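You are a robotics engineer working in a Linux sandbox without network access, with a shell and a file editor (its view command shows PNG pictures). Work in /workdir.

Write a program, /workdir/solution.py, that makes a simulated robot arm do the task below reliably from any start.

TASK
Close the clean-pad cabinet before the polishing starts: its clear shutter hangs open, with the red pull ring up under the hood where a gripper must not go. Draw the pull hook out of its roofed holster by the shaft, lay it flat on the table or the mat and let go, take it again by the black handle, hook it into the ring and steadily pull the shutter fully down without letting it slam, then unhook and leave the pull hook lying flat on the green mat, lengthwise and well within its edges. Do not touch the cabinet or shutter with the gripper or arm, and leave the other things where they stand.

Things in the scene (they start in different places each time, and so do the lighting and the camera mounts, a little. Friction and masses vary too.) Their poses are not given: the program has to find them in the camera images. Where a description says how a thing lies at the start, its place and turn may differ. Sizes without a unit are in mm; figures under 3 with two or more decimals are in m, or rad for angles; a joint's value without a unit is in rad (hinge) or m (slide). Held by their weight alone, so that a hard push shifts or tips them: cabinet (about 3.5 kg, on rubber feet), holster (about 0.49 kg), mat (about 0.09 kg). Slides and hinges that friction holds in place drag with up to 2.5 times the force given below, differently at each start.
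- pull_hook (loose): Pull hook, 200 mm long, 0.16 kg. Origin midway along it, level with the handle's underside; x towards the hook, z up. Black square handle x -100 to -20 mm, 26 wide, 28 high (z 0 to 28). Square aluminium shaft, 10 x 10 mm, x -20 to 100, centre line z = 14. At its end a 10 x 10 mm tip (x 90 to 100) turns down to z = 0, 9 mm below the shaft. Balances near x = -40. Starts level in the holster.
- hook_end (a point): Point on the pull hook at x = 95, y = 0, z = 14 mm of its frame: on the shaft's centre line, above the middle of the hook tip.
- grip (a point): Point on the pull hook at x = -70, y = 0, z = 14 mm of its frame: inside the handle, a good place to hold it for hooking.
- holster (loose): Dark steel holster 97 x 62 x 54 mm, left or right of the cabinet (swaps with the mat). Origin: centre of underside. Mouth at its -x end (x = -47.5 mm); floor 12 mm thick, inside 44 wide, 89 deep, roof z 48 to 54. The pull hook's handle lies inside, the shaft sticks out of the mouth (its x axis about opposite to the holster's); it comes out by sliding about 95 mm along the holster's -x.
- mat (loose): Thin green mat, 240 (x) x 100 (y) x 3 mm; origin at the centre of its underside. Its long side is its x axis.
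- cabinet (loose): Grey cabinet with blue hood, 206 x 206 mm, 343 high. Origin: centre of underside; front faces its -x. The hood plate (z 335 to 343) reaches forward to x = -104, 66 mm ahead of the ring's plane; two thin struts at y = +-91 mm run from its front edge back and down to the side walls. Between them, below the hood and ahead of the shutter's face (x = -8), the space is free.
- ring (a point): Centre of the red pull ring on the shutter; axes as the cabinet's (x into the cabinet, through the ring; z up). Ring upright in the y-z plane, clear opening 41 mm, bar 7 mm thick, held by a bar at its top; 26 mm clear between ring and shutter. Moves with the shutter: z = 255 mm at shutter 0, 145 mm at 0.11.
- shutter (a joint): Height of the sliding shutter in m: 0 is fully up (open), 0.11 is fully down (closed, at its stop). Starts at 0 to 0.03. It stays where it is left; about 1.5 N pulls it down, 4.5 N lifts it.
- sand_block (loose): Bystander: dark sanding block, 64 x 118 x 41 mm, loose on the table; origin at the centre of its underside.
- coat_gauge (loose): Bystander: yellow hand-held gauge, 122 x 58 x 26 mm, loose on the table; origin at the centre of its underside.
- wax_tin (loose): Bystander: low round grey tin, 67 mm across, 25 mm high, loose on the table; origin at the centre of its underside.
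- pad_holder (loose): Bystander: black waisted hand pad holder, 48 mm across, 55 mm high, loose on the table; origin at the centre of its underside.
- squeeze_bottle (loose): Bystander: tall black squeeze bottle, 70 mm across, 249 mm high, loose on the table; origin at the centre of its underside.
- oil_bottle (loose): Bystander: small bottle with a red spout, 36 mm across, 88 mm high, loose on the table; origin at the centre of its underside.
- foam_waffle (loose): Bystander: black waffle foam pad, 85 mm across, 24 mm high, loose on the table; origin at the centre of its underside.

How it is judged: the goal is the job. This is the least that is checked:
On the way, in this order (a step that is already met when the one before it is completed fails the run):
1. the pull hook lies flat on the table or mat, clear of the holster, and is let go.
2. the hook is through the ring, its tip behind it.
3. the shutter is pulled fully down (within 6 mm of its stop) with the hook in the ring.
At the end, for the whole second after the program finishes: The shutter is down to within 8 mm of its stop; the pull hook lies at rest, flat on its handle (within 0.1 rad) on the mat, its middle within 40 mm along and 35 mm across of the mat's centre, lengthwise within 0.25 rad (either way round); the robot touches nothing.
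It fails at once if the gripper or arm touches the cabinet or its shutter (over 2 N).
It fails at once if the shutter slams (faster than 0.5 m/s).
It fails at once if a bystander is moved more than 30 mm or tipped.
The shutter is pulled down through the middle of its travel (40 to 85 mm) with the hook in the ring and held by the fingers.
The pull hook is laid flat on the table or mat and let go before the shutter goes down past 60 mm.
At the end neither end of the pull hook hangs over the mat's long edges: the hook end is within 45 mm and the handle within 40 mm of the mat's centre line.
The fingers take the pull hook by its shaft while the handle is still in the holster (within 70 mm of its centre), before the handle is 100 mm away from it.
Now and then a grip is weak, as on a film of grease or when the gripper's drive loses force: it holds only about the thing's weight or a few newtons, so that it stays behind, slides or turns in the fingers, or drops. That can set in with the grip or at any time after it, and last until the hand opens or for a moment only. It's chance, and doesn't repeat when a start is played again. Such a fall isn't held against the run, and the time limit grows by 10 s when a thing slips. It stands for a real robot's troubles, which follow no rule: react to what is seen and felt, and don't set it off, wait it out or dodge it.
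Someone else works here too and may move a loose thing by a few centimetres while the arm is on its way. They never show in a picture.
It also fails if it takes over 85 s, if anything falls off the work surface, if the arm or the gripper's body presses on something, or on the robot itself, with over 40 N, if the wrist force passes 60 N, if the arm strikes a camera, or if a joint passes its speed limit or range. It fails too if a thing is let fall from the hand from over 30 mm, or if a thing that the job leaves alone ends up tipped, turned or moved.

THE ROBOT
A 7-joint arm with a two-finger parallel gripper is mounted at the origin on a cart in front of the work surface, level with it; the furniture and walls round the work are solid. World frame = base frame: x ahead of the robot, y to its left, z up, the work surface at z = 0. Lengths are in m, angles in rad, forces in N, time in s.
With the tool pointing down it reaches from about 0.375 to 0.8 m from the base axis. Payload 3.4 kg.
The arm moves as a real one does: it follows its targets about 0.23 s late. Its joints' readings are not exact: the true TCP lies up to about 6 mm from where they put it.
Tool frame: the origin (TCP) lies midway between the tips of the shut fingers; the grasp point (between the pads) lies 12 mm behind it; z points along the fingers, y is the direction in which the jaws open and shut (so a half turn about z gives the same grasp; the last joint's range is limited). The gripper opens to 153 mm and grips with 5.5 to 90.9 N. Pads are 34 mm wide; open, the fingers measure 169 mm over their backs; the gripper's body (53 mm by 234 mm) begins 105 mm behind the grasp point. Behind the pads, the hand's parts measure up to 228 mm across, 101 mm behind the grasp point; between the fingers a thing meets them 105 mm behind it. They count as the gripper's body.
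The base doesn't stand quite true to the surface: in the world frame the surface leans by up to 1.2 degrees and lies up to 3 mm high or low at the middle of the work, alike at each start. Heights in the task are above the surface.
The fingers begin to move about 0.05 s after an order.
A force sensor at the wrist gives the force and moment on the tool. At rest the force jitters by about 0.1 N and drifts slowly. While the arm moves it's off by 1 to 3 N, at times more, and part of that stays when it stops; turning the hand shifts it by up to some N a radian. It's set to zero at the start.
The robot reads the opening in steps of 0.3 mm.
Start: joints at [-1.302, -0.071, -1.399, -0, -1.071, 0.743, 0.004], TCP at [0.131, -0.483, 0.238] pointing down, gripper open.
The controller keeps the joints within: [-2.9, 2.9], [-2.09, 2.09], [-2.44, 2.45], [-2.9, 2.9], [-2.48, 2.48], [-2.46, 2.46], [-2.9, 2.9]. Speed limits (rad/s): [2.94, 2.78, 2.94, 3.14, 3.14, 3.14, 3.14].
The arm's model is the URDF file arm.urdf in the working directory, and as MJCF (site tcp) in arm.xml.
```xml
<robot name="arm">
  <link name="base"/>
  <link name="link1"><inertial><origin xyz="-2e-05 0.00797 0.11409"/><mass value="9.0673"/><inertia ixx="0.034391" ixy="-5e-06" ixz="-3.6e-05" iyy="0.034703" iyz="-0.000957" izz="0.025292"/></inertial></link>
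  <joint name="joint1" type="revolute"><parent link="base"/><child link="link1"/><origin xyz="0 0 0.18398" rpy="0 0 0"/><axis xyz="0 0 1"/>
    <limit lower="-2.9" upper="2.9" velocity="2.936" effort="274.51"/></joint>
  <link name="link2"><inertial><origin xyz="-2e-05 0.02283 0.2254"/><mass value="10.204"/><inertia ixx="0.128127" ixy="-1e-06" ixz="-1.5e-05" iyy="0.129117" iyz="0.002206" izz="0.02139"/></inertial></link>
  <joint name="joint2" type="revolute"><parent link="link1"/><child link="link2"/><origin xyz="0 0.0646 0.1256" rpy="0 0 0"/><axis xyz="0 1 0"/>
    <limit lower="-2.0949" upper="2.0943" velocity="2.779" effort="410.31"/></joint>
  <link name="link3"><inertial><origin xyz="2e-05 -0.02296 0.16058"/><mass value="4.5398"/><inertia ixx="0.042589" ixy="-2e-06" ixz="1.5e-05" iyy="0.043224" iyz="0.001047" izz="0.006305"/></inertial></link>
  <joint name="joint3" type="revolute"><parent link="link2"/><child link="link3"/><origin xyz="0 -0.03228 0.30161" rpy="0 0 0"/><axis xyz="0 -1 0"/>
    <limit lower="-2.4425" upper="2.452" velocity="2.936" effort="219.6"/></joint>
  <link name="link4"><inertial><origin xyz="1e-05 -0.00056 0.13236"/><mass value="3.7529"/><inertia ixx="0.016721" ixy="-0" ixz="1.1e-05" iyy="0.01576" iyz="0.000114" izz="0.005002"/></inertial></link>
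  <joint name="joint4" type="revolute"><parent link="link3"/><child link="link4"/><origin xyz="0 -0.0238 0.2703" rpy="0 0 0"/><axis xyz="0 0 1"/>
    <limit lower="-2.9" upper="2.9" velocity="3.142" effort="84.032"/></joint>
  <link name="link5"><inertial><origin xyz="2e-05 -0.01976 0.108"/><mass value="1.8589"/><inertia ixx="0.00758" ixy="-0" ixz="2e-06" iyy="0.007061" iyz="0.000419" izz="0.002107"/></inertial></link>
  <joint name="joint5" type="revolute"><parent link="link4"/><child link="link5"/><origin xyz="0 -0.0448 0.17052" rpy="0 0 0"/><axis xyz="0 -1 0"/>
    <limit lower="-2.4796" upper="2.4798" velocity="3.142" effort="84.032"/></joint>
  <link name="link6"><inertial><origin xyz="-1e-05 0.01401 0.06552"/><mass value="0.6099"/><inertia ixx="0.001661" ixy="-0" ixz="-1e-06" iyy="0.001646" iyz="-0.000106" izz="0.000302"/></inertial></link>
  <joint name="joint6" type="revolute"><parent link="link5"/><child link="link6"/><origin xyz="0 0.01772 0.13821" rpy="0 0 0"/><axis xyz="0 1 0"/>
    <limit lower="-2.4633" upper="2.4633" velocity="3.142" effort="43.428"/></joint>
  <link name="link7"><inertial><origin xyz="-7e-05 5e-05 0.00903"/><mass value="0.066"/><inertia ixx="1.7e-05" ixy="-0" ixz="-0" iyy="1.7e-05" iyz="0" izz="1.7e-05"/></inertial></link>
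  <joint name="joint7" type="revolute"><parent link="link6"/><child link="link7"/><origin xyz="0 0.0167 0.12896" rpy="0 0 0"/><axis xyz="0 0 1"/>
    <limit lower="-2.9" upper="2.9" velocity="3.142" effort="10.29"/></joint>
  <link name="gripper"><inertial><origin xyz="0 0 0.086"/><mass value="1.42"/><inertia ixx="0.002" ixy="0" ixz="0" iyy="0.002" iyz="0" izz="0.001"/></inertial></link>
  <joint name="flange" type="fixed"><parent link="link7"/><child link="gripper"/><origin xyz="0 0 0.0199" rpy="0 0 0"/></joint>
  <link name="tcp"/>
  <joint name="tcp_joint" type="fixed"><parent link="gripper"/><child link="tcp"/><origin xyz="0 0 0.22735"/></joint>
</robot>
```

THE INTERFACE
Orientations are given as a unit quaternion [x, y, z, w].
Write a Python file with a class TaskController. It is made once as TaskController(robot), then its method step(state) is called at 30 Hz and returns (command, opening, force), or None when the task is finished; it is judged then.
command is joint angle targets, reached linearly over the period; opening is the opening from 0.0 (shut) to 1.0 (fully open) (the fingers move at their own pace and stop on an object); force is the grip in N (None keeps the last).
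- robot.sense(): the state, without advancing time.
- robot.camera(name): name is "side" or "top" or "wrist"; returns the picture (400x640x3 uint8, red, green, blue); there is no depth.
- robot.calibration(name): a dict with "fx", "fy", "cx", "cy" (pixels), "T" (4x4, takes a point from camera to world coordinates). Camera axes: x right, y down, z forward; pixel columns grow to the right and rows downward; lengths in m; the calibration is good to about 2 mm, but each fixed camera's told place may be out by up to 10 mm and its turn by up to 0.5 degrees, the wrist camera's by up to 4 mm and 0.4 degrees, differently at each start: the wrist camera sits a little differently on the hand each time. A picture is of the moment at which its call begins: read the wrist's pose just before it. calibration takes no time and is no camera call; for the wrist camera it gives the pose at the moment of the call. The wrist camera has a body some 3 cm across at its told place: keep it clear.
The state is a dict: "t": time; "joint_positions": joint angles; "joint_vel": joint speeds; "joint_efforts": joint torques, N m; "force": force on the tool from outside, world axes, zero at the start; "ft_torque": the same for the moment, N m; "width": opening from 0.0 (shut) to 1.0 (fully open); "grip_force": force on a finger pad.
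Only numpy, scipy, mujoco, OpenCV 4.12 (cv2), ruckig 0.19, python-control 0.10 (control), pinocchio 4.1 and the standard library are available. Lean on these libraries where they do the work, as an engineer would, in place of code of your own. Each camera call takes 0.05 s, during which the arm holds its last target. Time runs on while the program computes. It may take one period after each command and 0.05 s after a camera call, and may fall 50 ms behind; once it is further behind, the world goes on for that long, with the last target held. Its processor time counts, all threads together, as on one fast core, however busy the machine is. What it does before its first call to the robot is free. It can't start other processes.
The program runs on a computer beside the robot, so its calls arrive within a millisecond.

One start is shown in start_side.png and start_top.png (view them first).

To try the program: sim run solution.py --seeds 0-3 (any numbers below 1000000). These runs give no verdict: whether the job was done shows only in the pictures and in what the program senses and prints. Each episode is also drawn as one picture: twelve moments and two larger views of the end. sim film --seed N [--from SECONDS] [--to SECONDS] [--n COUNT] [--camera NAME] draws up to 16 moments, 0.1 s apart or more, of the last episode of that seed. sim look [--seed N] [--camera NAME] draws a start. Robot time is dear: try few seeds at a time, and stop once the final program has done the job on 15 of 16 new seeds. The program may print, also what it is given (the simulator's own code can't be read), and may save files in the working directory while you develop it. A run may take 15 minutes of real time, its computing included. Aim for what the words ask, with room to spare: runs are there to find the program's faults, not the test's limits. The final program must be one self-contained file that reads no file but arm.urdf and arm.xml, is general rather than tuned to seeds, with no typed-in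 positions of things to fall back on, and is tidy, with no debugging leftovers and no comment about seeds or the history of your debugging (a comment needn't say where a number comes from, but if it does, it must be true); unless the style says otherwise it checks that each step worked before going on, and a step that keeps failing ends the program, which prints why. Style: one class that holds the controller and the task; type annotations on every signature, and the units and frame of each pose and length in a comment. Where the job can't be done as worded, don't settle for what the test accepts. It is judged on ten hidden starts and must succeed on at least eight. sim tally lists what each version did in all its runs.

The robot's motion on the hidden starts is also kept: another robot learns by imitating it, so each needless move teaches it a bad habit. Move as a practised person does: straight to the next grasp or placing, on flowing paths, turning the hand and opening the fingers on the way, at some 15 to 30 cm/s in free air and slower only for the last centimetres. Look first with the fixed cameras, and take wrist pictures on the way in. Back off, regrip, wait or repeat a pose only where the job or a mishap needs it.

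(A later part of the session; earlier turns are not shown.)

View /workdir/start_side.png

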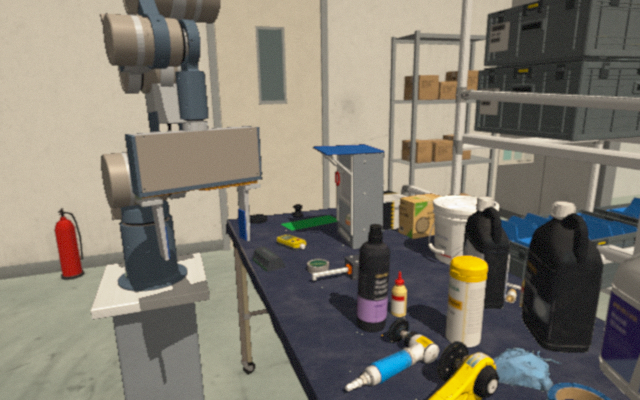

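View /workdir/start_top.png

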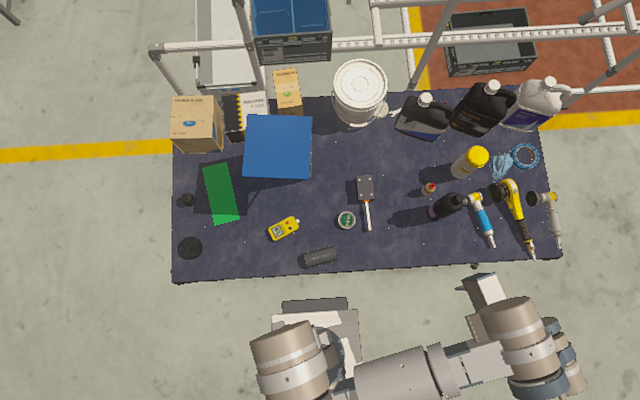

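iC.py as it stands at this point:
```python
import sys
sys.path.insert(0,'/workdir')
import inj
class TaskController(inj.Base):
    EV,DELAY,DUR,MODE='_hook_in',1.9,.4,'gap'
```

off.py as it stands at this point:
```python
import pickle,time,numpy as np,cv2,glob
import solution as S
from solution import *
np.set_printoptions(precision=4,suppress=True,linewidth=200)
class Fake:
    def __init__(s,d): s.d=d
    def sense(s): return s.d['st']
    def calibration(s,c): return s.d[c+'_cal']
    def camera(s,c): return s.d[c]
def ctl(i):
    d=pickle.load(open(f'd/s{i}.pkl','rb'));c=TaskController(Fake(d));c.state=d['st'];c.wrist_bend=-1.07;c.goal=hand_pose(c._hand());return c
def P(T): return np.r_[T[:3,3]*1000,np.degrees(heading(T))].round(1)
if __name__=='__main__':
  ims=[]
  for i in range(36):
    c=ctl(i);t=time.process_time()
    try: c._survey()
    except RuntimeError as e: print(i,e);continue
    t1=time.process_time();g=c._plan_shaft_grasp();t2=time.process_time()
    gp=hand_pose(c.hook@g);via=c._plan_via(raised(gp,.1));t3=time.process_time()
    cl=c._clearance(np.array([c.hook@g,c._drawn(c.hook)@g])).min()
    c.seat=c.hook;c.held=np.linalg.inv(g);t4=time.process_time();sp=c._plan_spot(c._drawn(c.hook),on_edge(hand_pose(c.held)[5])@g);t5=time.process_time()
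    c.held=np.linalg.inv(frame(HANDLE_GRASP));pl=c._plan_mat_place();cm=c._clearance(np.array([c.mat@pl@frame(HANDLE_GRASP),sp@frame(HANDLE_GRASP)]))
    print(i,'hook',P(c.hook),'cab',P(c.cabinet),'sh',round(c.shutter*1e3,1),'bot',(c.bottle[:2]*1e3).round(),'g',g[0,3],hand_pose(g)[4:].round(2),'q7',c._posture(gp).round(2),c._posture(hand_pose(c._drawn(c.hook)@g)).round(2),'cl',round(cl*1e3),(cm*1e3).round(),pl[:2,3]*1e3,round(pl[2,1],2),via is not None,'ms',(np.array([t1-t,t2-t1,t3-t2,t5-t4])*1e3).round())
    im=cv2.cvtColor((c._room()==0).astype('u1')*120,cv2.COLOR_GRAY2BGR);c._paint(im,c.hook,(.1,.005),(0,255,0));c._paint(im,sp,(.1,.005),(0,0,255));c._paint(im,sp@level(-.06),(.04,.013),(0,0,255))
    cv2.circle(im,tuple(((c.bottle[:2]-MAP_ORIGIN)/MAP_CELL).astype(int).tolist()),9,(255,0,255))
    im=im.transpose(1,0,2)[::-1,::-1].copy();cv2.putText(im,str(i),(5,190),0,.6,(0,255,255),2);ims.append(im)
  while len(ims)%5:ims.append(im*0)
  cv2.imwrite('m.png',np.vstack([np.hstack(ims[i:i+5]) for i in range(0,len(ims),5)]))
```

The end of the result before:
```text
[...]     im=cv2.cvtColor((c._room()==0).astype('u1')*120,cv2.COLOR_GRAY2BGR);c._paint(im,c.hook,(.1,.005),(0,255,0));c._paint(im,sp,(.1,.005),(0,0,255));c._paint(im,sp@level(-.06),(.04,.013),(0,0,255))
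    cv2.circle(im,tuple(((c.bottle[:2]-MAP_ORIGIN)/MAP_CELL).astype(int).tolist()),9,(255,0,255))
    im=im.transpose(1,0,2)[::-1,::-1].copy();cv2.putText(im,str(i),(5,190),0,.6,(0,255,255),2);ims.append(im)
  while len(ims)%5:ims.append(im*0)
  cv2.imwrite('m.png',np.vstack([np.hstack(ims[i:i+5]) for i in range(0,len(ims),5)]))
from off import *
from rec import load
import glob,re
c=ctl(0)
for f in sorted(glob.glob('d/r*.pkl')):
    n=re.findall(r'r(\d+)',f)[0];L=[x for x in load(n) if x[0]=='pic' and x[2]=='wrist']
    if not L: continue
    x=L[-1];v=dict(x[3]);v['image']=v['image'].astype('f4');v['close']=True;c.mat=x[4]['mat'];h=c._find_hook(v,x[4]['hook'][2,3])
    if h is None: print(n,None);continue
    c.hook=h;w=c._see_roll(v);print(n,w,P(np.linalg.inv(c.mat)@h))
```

```bash
cd /workdir && sed -i 's/(c._room()==0).astype/c.clutter.astype/; s/(\.1,\.005)/np.array([.1,.005])/g; s/(\.04,\.013)/np.array([.04,.013])/' off.py && cat > cr.py <<'EOF'
from off import *
for i in range(36):
    c=ctl(i);c._survey();g=c._plan_shaft_grasp();c.seat=c.hook;c.held=np.linalg.inv(g);sp=c._plan_spot(c._drawn(c.hook),on_edge(hand_pose(c.held)[5])@g)
    f=np.array(list(product((-.017,0,.017),(-.033,.033),(0,))))
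    print(i,[round(c._room(apply(h,f),c.clutter).min()*1e3) for h in (c.hook@g,sp@frame(HANDLE_GRASP),c.mat@frame(HANDLE_GRASP))],end='; ')
EOF
python3 cr.py; python3 off.py | grep -c hook; sim run iC.py --seeds 114
```

```text
0 [42, 67, 81]; 1 [88, 91, 77]; 2 [44, 66, 102]; 3 [115, 80, 83]; 4 [49, 28, 76]; 5 [107, 118, 86]; 6 [72, 82, 105]; 7 [57, 73, 138]; 8 [57, 75, 50]; 9 [57, 48, 109]; 10 [76, 67, 70]; 11 [40, 34, 89]; 12 [118, 19, 88]; 13 [72, 103, 134]; 14 [101, 68, 121]; 15 [96, 67, 91]; 36
seed 114: ran (31.02 s)
  peaks (forces smoothed over 0.04 s; joint_speed as a share of its limit): {'wrist_N': 15.21, 'joint_speed': 0.55}
  printed:
    record 22031776
      INJECT gap at 11.6
    12.2 s: the hook is not held as it should be in front of the ring
      _hook_in 9.6-12.2 False hook [ 425.1 -223.8   -6.5  -86.9] sh 2.2 ring [650.7  -5.5 252.8   4.7] w 25.5
      _lay_on_mat 12.2-12.4 False hook [ 425.1 -223.8   -6.5  -86.9] sh 2.2 ring [650.7  -5.5 252.8   4.7] w 25.5
      _find_again 12.4-12.4 True hook [420.6  -7.9  -1.8 -76. ] sh 2.2 ring [650.7  -5.5 252.8   4.7] w 25.5
    13.8 s: there is little room for the fingers
      _pull 22.2-24.8 True hook [422.4  -6.8  -1.6 -75.8] sh 109.7 ring [650.4  -7.4 140.4   4.7] w 25.5
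      _find_again 28.7-29.6 True hook [621.9 295.1   7.  -12.3] sh 109.7 ring [650.4  -7.4 140.4   4.7] w 25.5
    29.7 s: shutter closed, hook on the mat
seed 114 drawn, picture: /workdir/pics/film_77_114.png
1 run
Traceback (most recent call last):
  File "/workdir/cr.py", line 3, in <module>
    c=ctl(i);c._survey();g=c._plan_shaft_grasp();c.seat=c.hook;c.held=np.linalg.inv(g);sp=c._plan_spot(c._drawn(c.hook),on_edge(hand_pose(c.held)[5])@g)
             ~~~~~~~~~^^
  File "/workdir/solution.py", line 258, in _survey
    raise RuntimeError(f"the {name} is not in sight")
RuntimeError: the pull hook is not in sight
```

```bash
cd /workdir && python3 off.py | grep -v " cab "; cat > t16.py <<'EOF'
from off import *
c=ctl(16);v=c._look('top');cv2.imwrite('m.png',cv2.resize(v['image'].astype('u1')[...,::-1],None,fx=2.5,fy=2.5,interpolation=cv2.INTER_CUBIC))
print(c._blobs(v, tint(v["image"], "orange") > 0.15, .0375)[:10])
EOF
python3 t16.py
```

View /workdir/m.png

View /workdir/pics/film_77_114.png

```text
16 the pull hook is not in sight
23 the pull hook is not in sight
[(44, array([ 0.525 , -0.6314,  0.0375]), array([478, 195,   9,   9], dtype=int32)), (44, array([ 0.4372, -0.5064,  0.0375]), array([447, 218,  10,  12], dtype=int32)), (17, array([ 0.5117, -0.265 ,  0.0375]), array([380, 204,   8,   3], dtype=int32)), (7, array([0.4803, 0.0793, 0.0375]), array([289, 214,   4,   3], dtype=int32)), (5, array([0.4762, 0.0392, 0.0375]), array([301, 214,   1,   5], dtype=int32)), (2, array([0.7763, 0.3276, 0.0375]), array([225, 140,   1,   2], dtype=int32)), (2, array([0.493 , 0.039 , 0.0375]), array([301, 211,   1,   2], dtype=int32)), (2, array([ 0.4448, -0.5296,  0.0375]), array([456, 221,   2,   1], dtype=int32)), (1, array([0.5144, 0.0721, 0.0375]), array([292, 206,   1,   1], dtype=int32)), (1, array([ 0.4457, -0.4877,  0.0375]), array([445, 221,   1,   1], dtype=int32))]
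```

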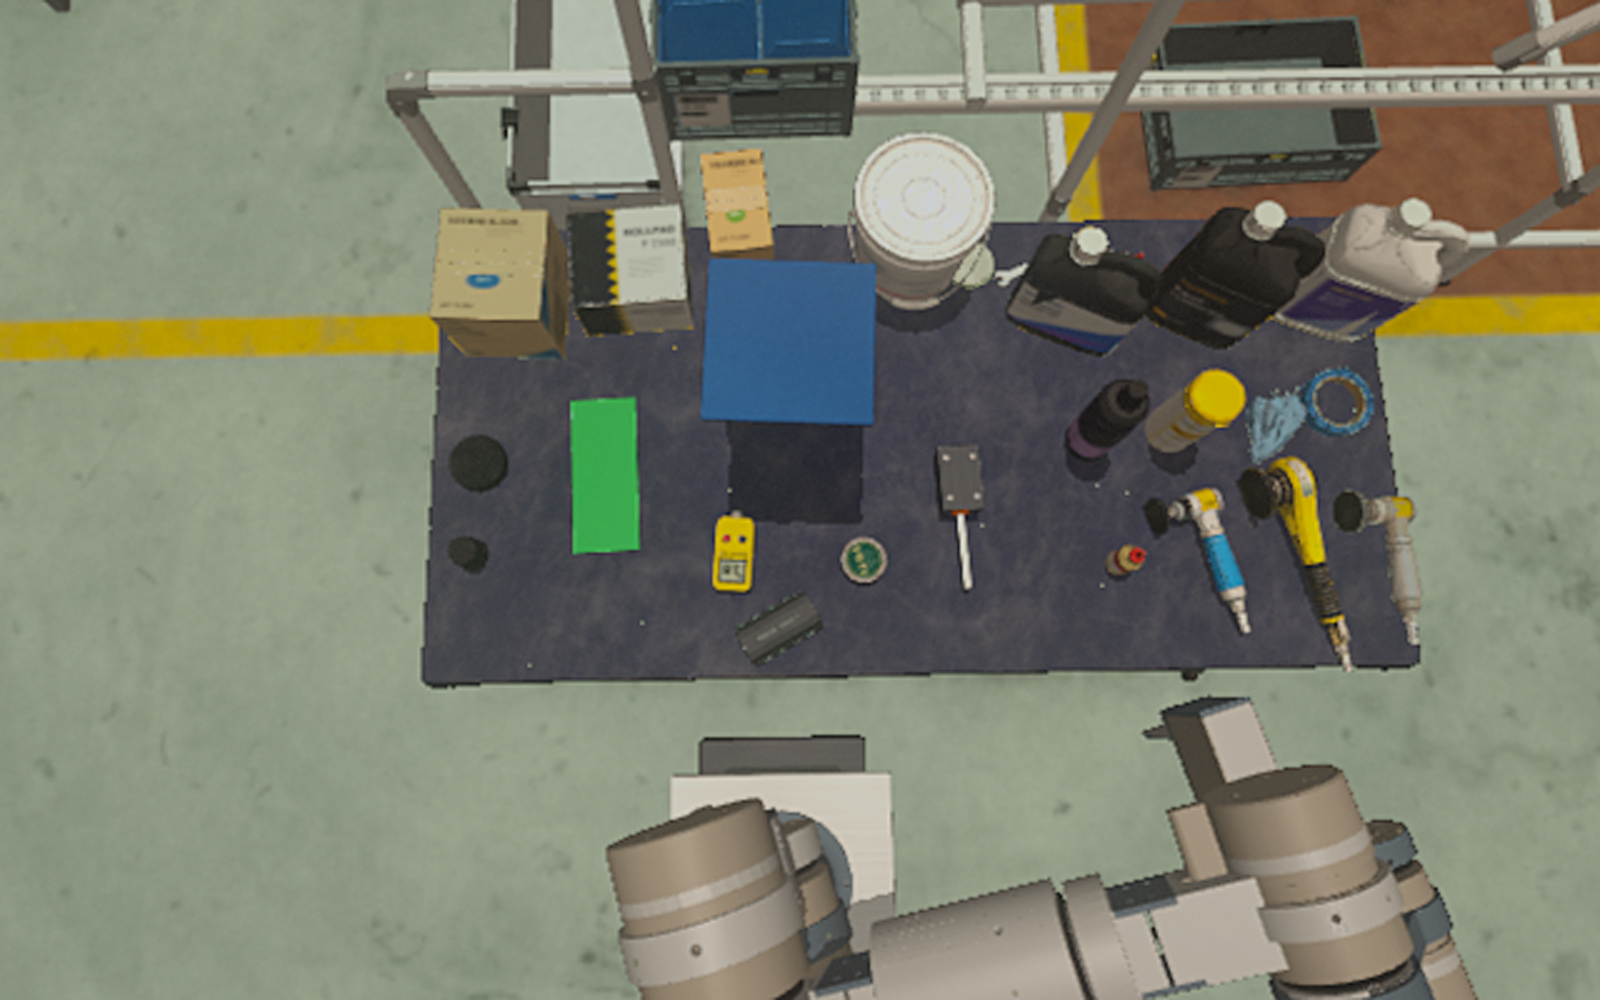

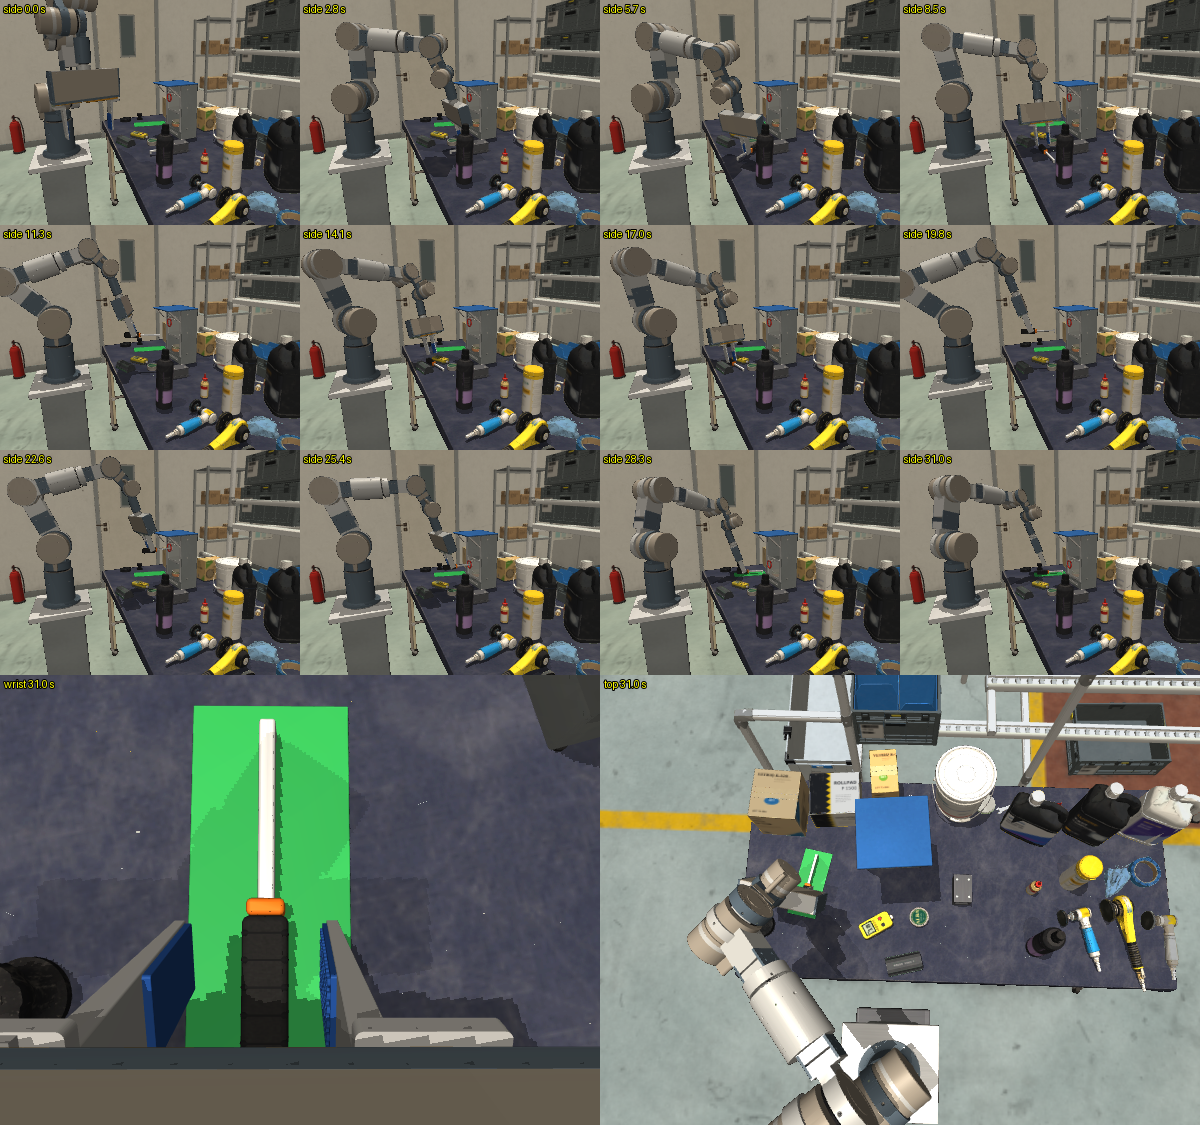

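```bash
cd /workdir && cat > t16.py <<'EOF'
from off import *
ims=[]
for i in range(36):
    c=ctl(i);v=c._look('top')
    log=[];o=c._sight_hook
    def sh(view,hook):
        r=o(view,hook);log.append((P(hook),None if r is None else {k:(None if r[k] is None else round(float(r[k])*1e3,1)) for k in('collar','end','offset')}));sh.h=hook;return r
    c._sight_hook=sh
    h=c._find_hook(v,SEATED_Z)
    if h is None: print(i,log)
    g=h if h is not None else level(*log[0][0][:3]/1e3,np.radians(log[0][0][3]))
    xs=COLLAR[0]+np.arange(-64,65)*.0005
    om=tint(sample(v,apply(g,np.stack(np.broadcast_arrays(xs[:,None],np.linspace(-.003,.003,7),COLLAR[2]),-1))).mean(1),'orange').max()
    print(i,round(om,2),log[0][1],log[-1][1])
    p=project(v,apply(g,[.02,0,.014])).astype(int);im=cv2.resize(v['image'][p[1]-30:p[1]+30,p[0]-18:p[0]+18].astype('u1')[...,::-1],None,fx=5,fy=5,interpolation=0);cv2.putText(im,str(i),(2,20),0,.6,(0,255,255),2);ims.append(im)
cv2.imwrite('m.png',np.vstack([np.hstack(ims[i:i+9]) for i in range(0,36,9)]))
EOF
python3 t16.py
```

View /workdir/m.png

```text
0 0.37 {'collar': -1.5, 'end': 0.2, 'offset': -0.3} {'collar': -0.7, 'end': 0.8, 'offset': -0.4}
1 0.45 {'collar': -0.5, 'end': -1.0, 'offset': 3.6} {'collar': 0.0, 'end': -0.0, 'offset': 0.4}
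2 0.49 {'collar': -0.3, 'end': -6.2, 'offset': -2.5} {'collar': 2.9, 'end': -2.9, 'offset': 0.0}
3 0.29 {'collar': -0.7, 'end': -2.6, 'offset': -1.2} {'collar': 0.9, 'end': -0.9, 'offset': -0.4}
4 0.38 {'collar': -0.9, 'end': 0.4, 'offset': -1.8} {'collar': -0.6, 'end': 0.7, 'offset': 0.0}
5 0.45 {'collar': -0.9, 'end': -2.9, 'offset': 2.2} {'collar': 0.9, 'end': -1.0, 'offset': 0.1}
6 0.31 {'collar': -0.8, 'end': -3.6, 'offset': 2.5} {'collar': 1.4, 'end': -1.4, 'offset': -0.0}
7 0.34 {'collar': -0.7, 'end': -1.4, 'offset': -0.7} {'collar': 0.3, 'end': -0.4, 'offset': -0.4}
8 0.33 {'collar': -1.5, 'end': -4.1, 'offset': 1.6} {'collar': 1.3, 'end': -1.4, 'offset': 0.1}
9 0.45 {'collar': 0.1, 'end': 0.2, 'offset': -2.7} {'collar': -0.4, 'end': 0.1, 'offset': 0.6}
10 0.47 {'collar': -0.4, 'end': -3.5, 'offset': 3.3} {'collar': 1.5, 'end': -1.5, 'offset': 0.5}
11 0.47 {'collar': -0.6, 'end': -1.1, 'offset': 1.8} {'collar': 0.1, 'end': -0.2, 'offset': -0.1}
12 0.38 {'collar': -0.5, 'end': -1.9, 'offset': 1.3} {'collar': 0.6, 'end': -0.6, 'offset': 0.0}
13 0.34 {'collar': -0.2, 'end': -0.7, 'offset': -2.1} {'collar': 0.2, 'end': -0.2, 'offset': 0.0}
14 0.42 {'collar': -0.8, 'end': 0.6, 'offset': -2.5} {'collar': -0.7, 'end': 0.8, 'offset': 0.3}
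15 0.29 {'collar': -1.2, 'end': -4.0, 'offset': 1.0} {'collar': 1.4, 'end': -1.4, 'offset': 0.1}
16 [(array([ 496.8, -266.5,   12. , -174. ]), {'collar': -0.8, 'end': None, 'offset': 3.2}), (array([ 510.1, -633.5,   12. , -172. ]), {'collar': 2.9, 'end': None, 'offset': 6.7})]
16 0.48 {'collar': -0.8, 'end': None, 'offset': 3.2} {'collar': 2.9, 'end': None, 'offset': 6.7}
17 0.47 {'collar': -1.2, 'end': -1.2, 'offset': -1.3} {'collar': 0.2, 'end': -0.0, 'offset': -0.3}
18 0.43 {'collar': -0.7, 'end': -2.1, 'offset': 3.2} {'collar': 0.5, 'end': -0.4, 'offset': 0.2}
19 0.4 {'collar': -0.4, 'end': -3.4, 'offset': 3.1} {'collar': 1.3, 'end': -1.3, 'offset': 0.0}
20 0.4 {'collar': -0.3, 'end': 1.7, 'offset': 2.7} {'collar': -1.1, 'end': 1.1, 'offset': 0.1}
21 0.45 {'collar': -0.3, 'end': -2.0, 'offset': 1.6} {'collar': 0.8, 'end': -0.9, 'offset': -0.2}
22 0.28 {'collar': -0.4, 'end': -1.3, 'offset': 2.1} {'collar': 0.4, 'end': -0.4, 'offset': -0.2}
23 [(array([513.9, 225.4,  12. , 172. ]), {'collar': -0.5, 'end': None, 'offset': -1.7}), (array([ 516.3, -647.8,   12. , -174. ]), {'collar': 0.2, 'end': None, 'offset': 3.7})]
23 0.46 {'collar': -0.5, 'end': None, 'offset': -1.7} {'collar': 0.2, 'end': None, 'offset': 3.7}
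24 0.34 {'collar': -0.0, 'end': -0.4, 'offset': -1.0} {'collar': 0.2, 'end': -0.2, 'offset': -0.2}
25 0.45 {'collar': -1.2, 'end': -4.6, 'offset': -0.3} {'collar': 1.8, 'end': -1.8, 'offset': -0.8}
26 0.32 {'collar': -0.4, 'end': -1.4, 'offset': 0.9} {'collar': 0.5, 'end': -0.5, 'offset': -0.1}
27 0.47 {'collar': -1.6, 'end': -3.2, 'offset': -2.8} {'collar': 0.7, 'end': -0.7, 'offset': -0.3}
28 0.4 {'collar': -0.8, 'end': -0.9, 'offset': -0.9} {'collar': -0.1, 'end': -0.1, 'offset': 0.4}
29 0.46 {'collar': -0.5, 'end': -1.4, 'offset': -1.8} {'collar': 0.4, 'end': -0.4, 'offset': 0.2}
30 0.46 {'collar': -0.7, 'end': -3.8, 'offset': 2.4} {'collar': 1.5, 'end': -1.6, 'offset': -0.2}
31 0.47 {'collar': -1.3, 'end': -2.0, 'offset': -2.0} {'collar': 0.4, 'end': -0.3, 'offset': -0.5}
32 0.27 {'collar': -0.5, 'end': -2.8, 'offset': 3.1} {'collar': 0.9, 'end': -1.0, 'offset': -0.5}
33 0.43 {'collar': -0.5, 'end': -1.0, 'offset': 1.2} {'collar': 0.2, 'end': -0.2, 'offset': -0.2}
34 0.4 {'collar': -0.6, 'end': -2.3, 'offset': 3.6} {'collar': 0.6, 'end': -0.6, 'offset': 0.3}
35 0.42 {'collar': -1.4, 'end': -0.4, 'offset': -0.2} {'collar': -0.5, 'end': 0.4, 'offset': 0.0}
```

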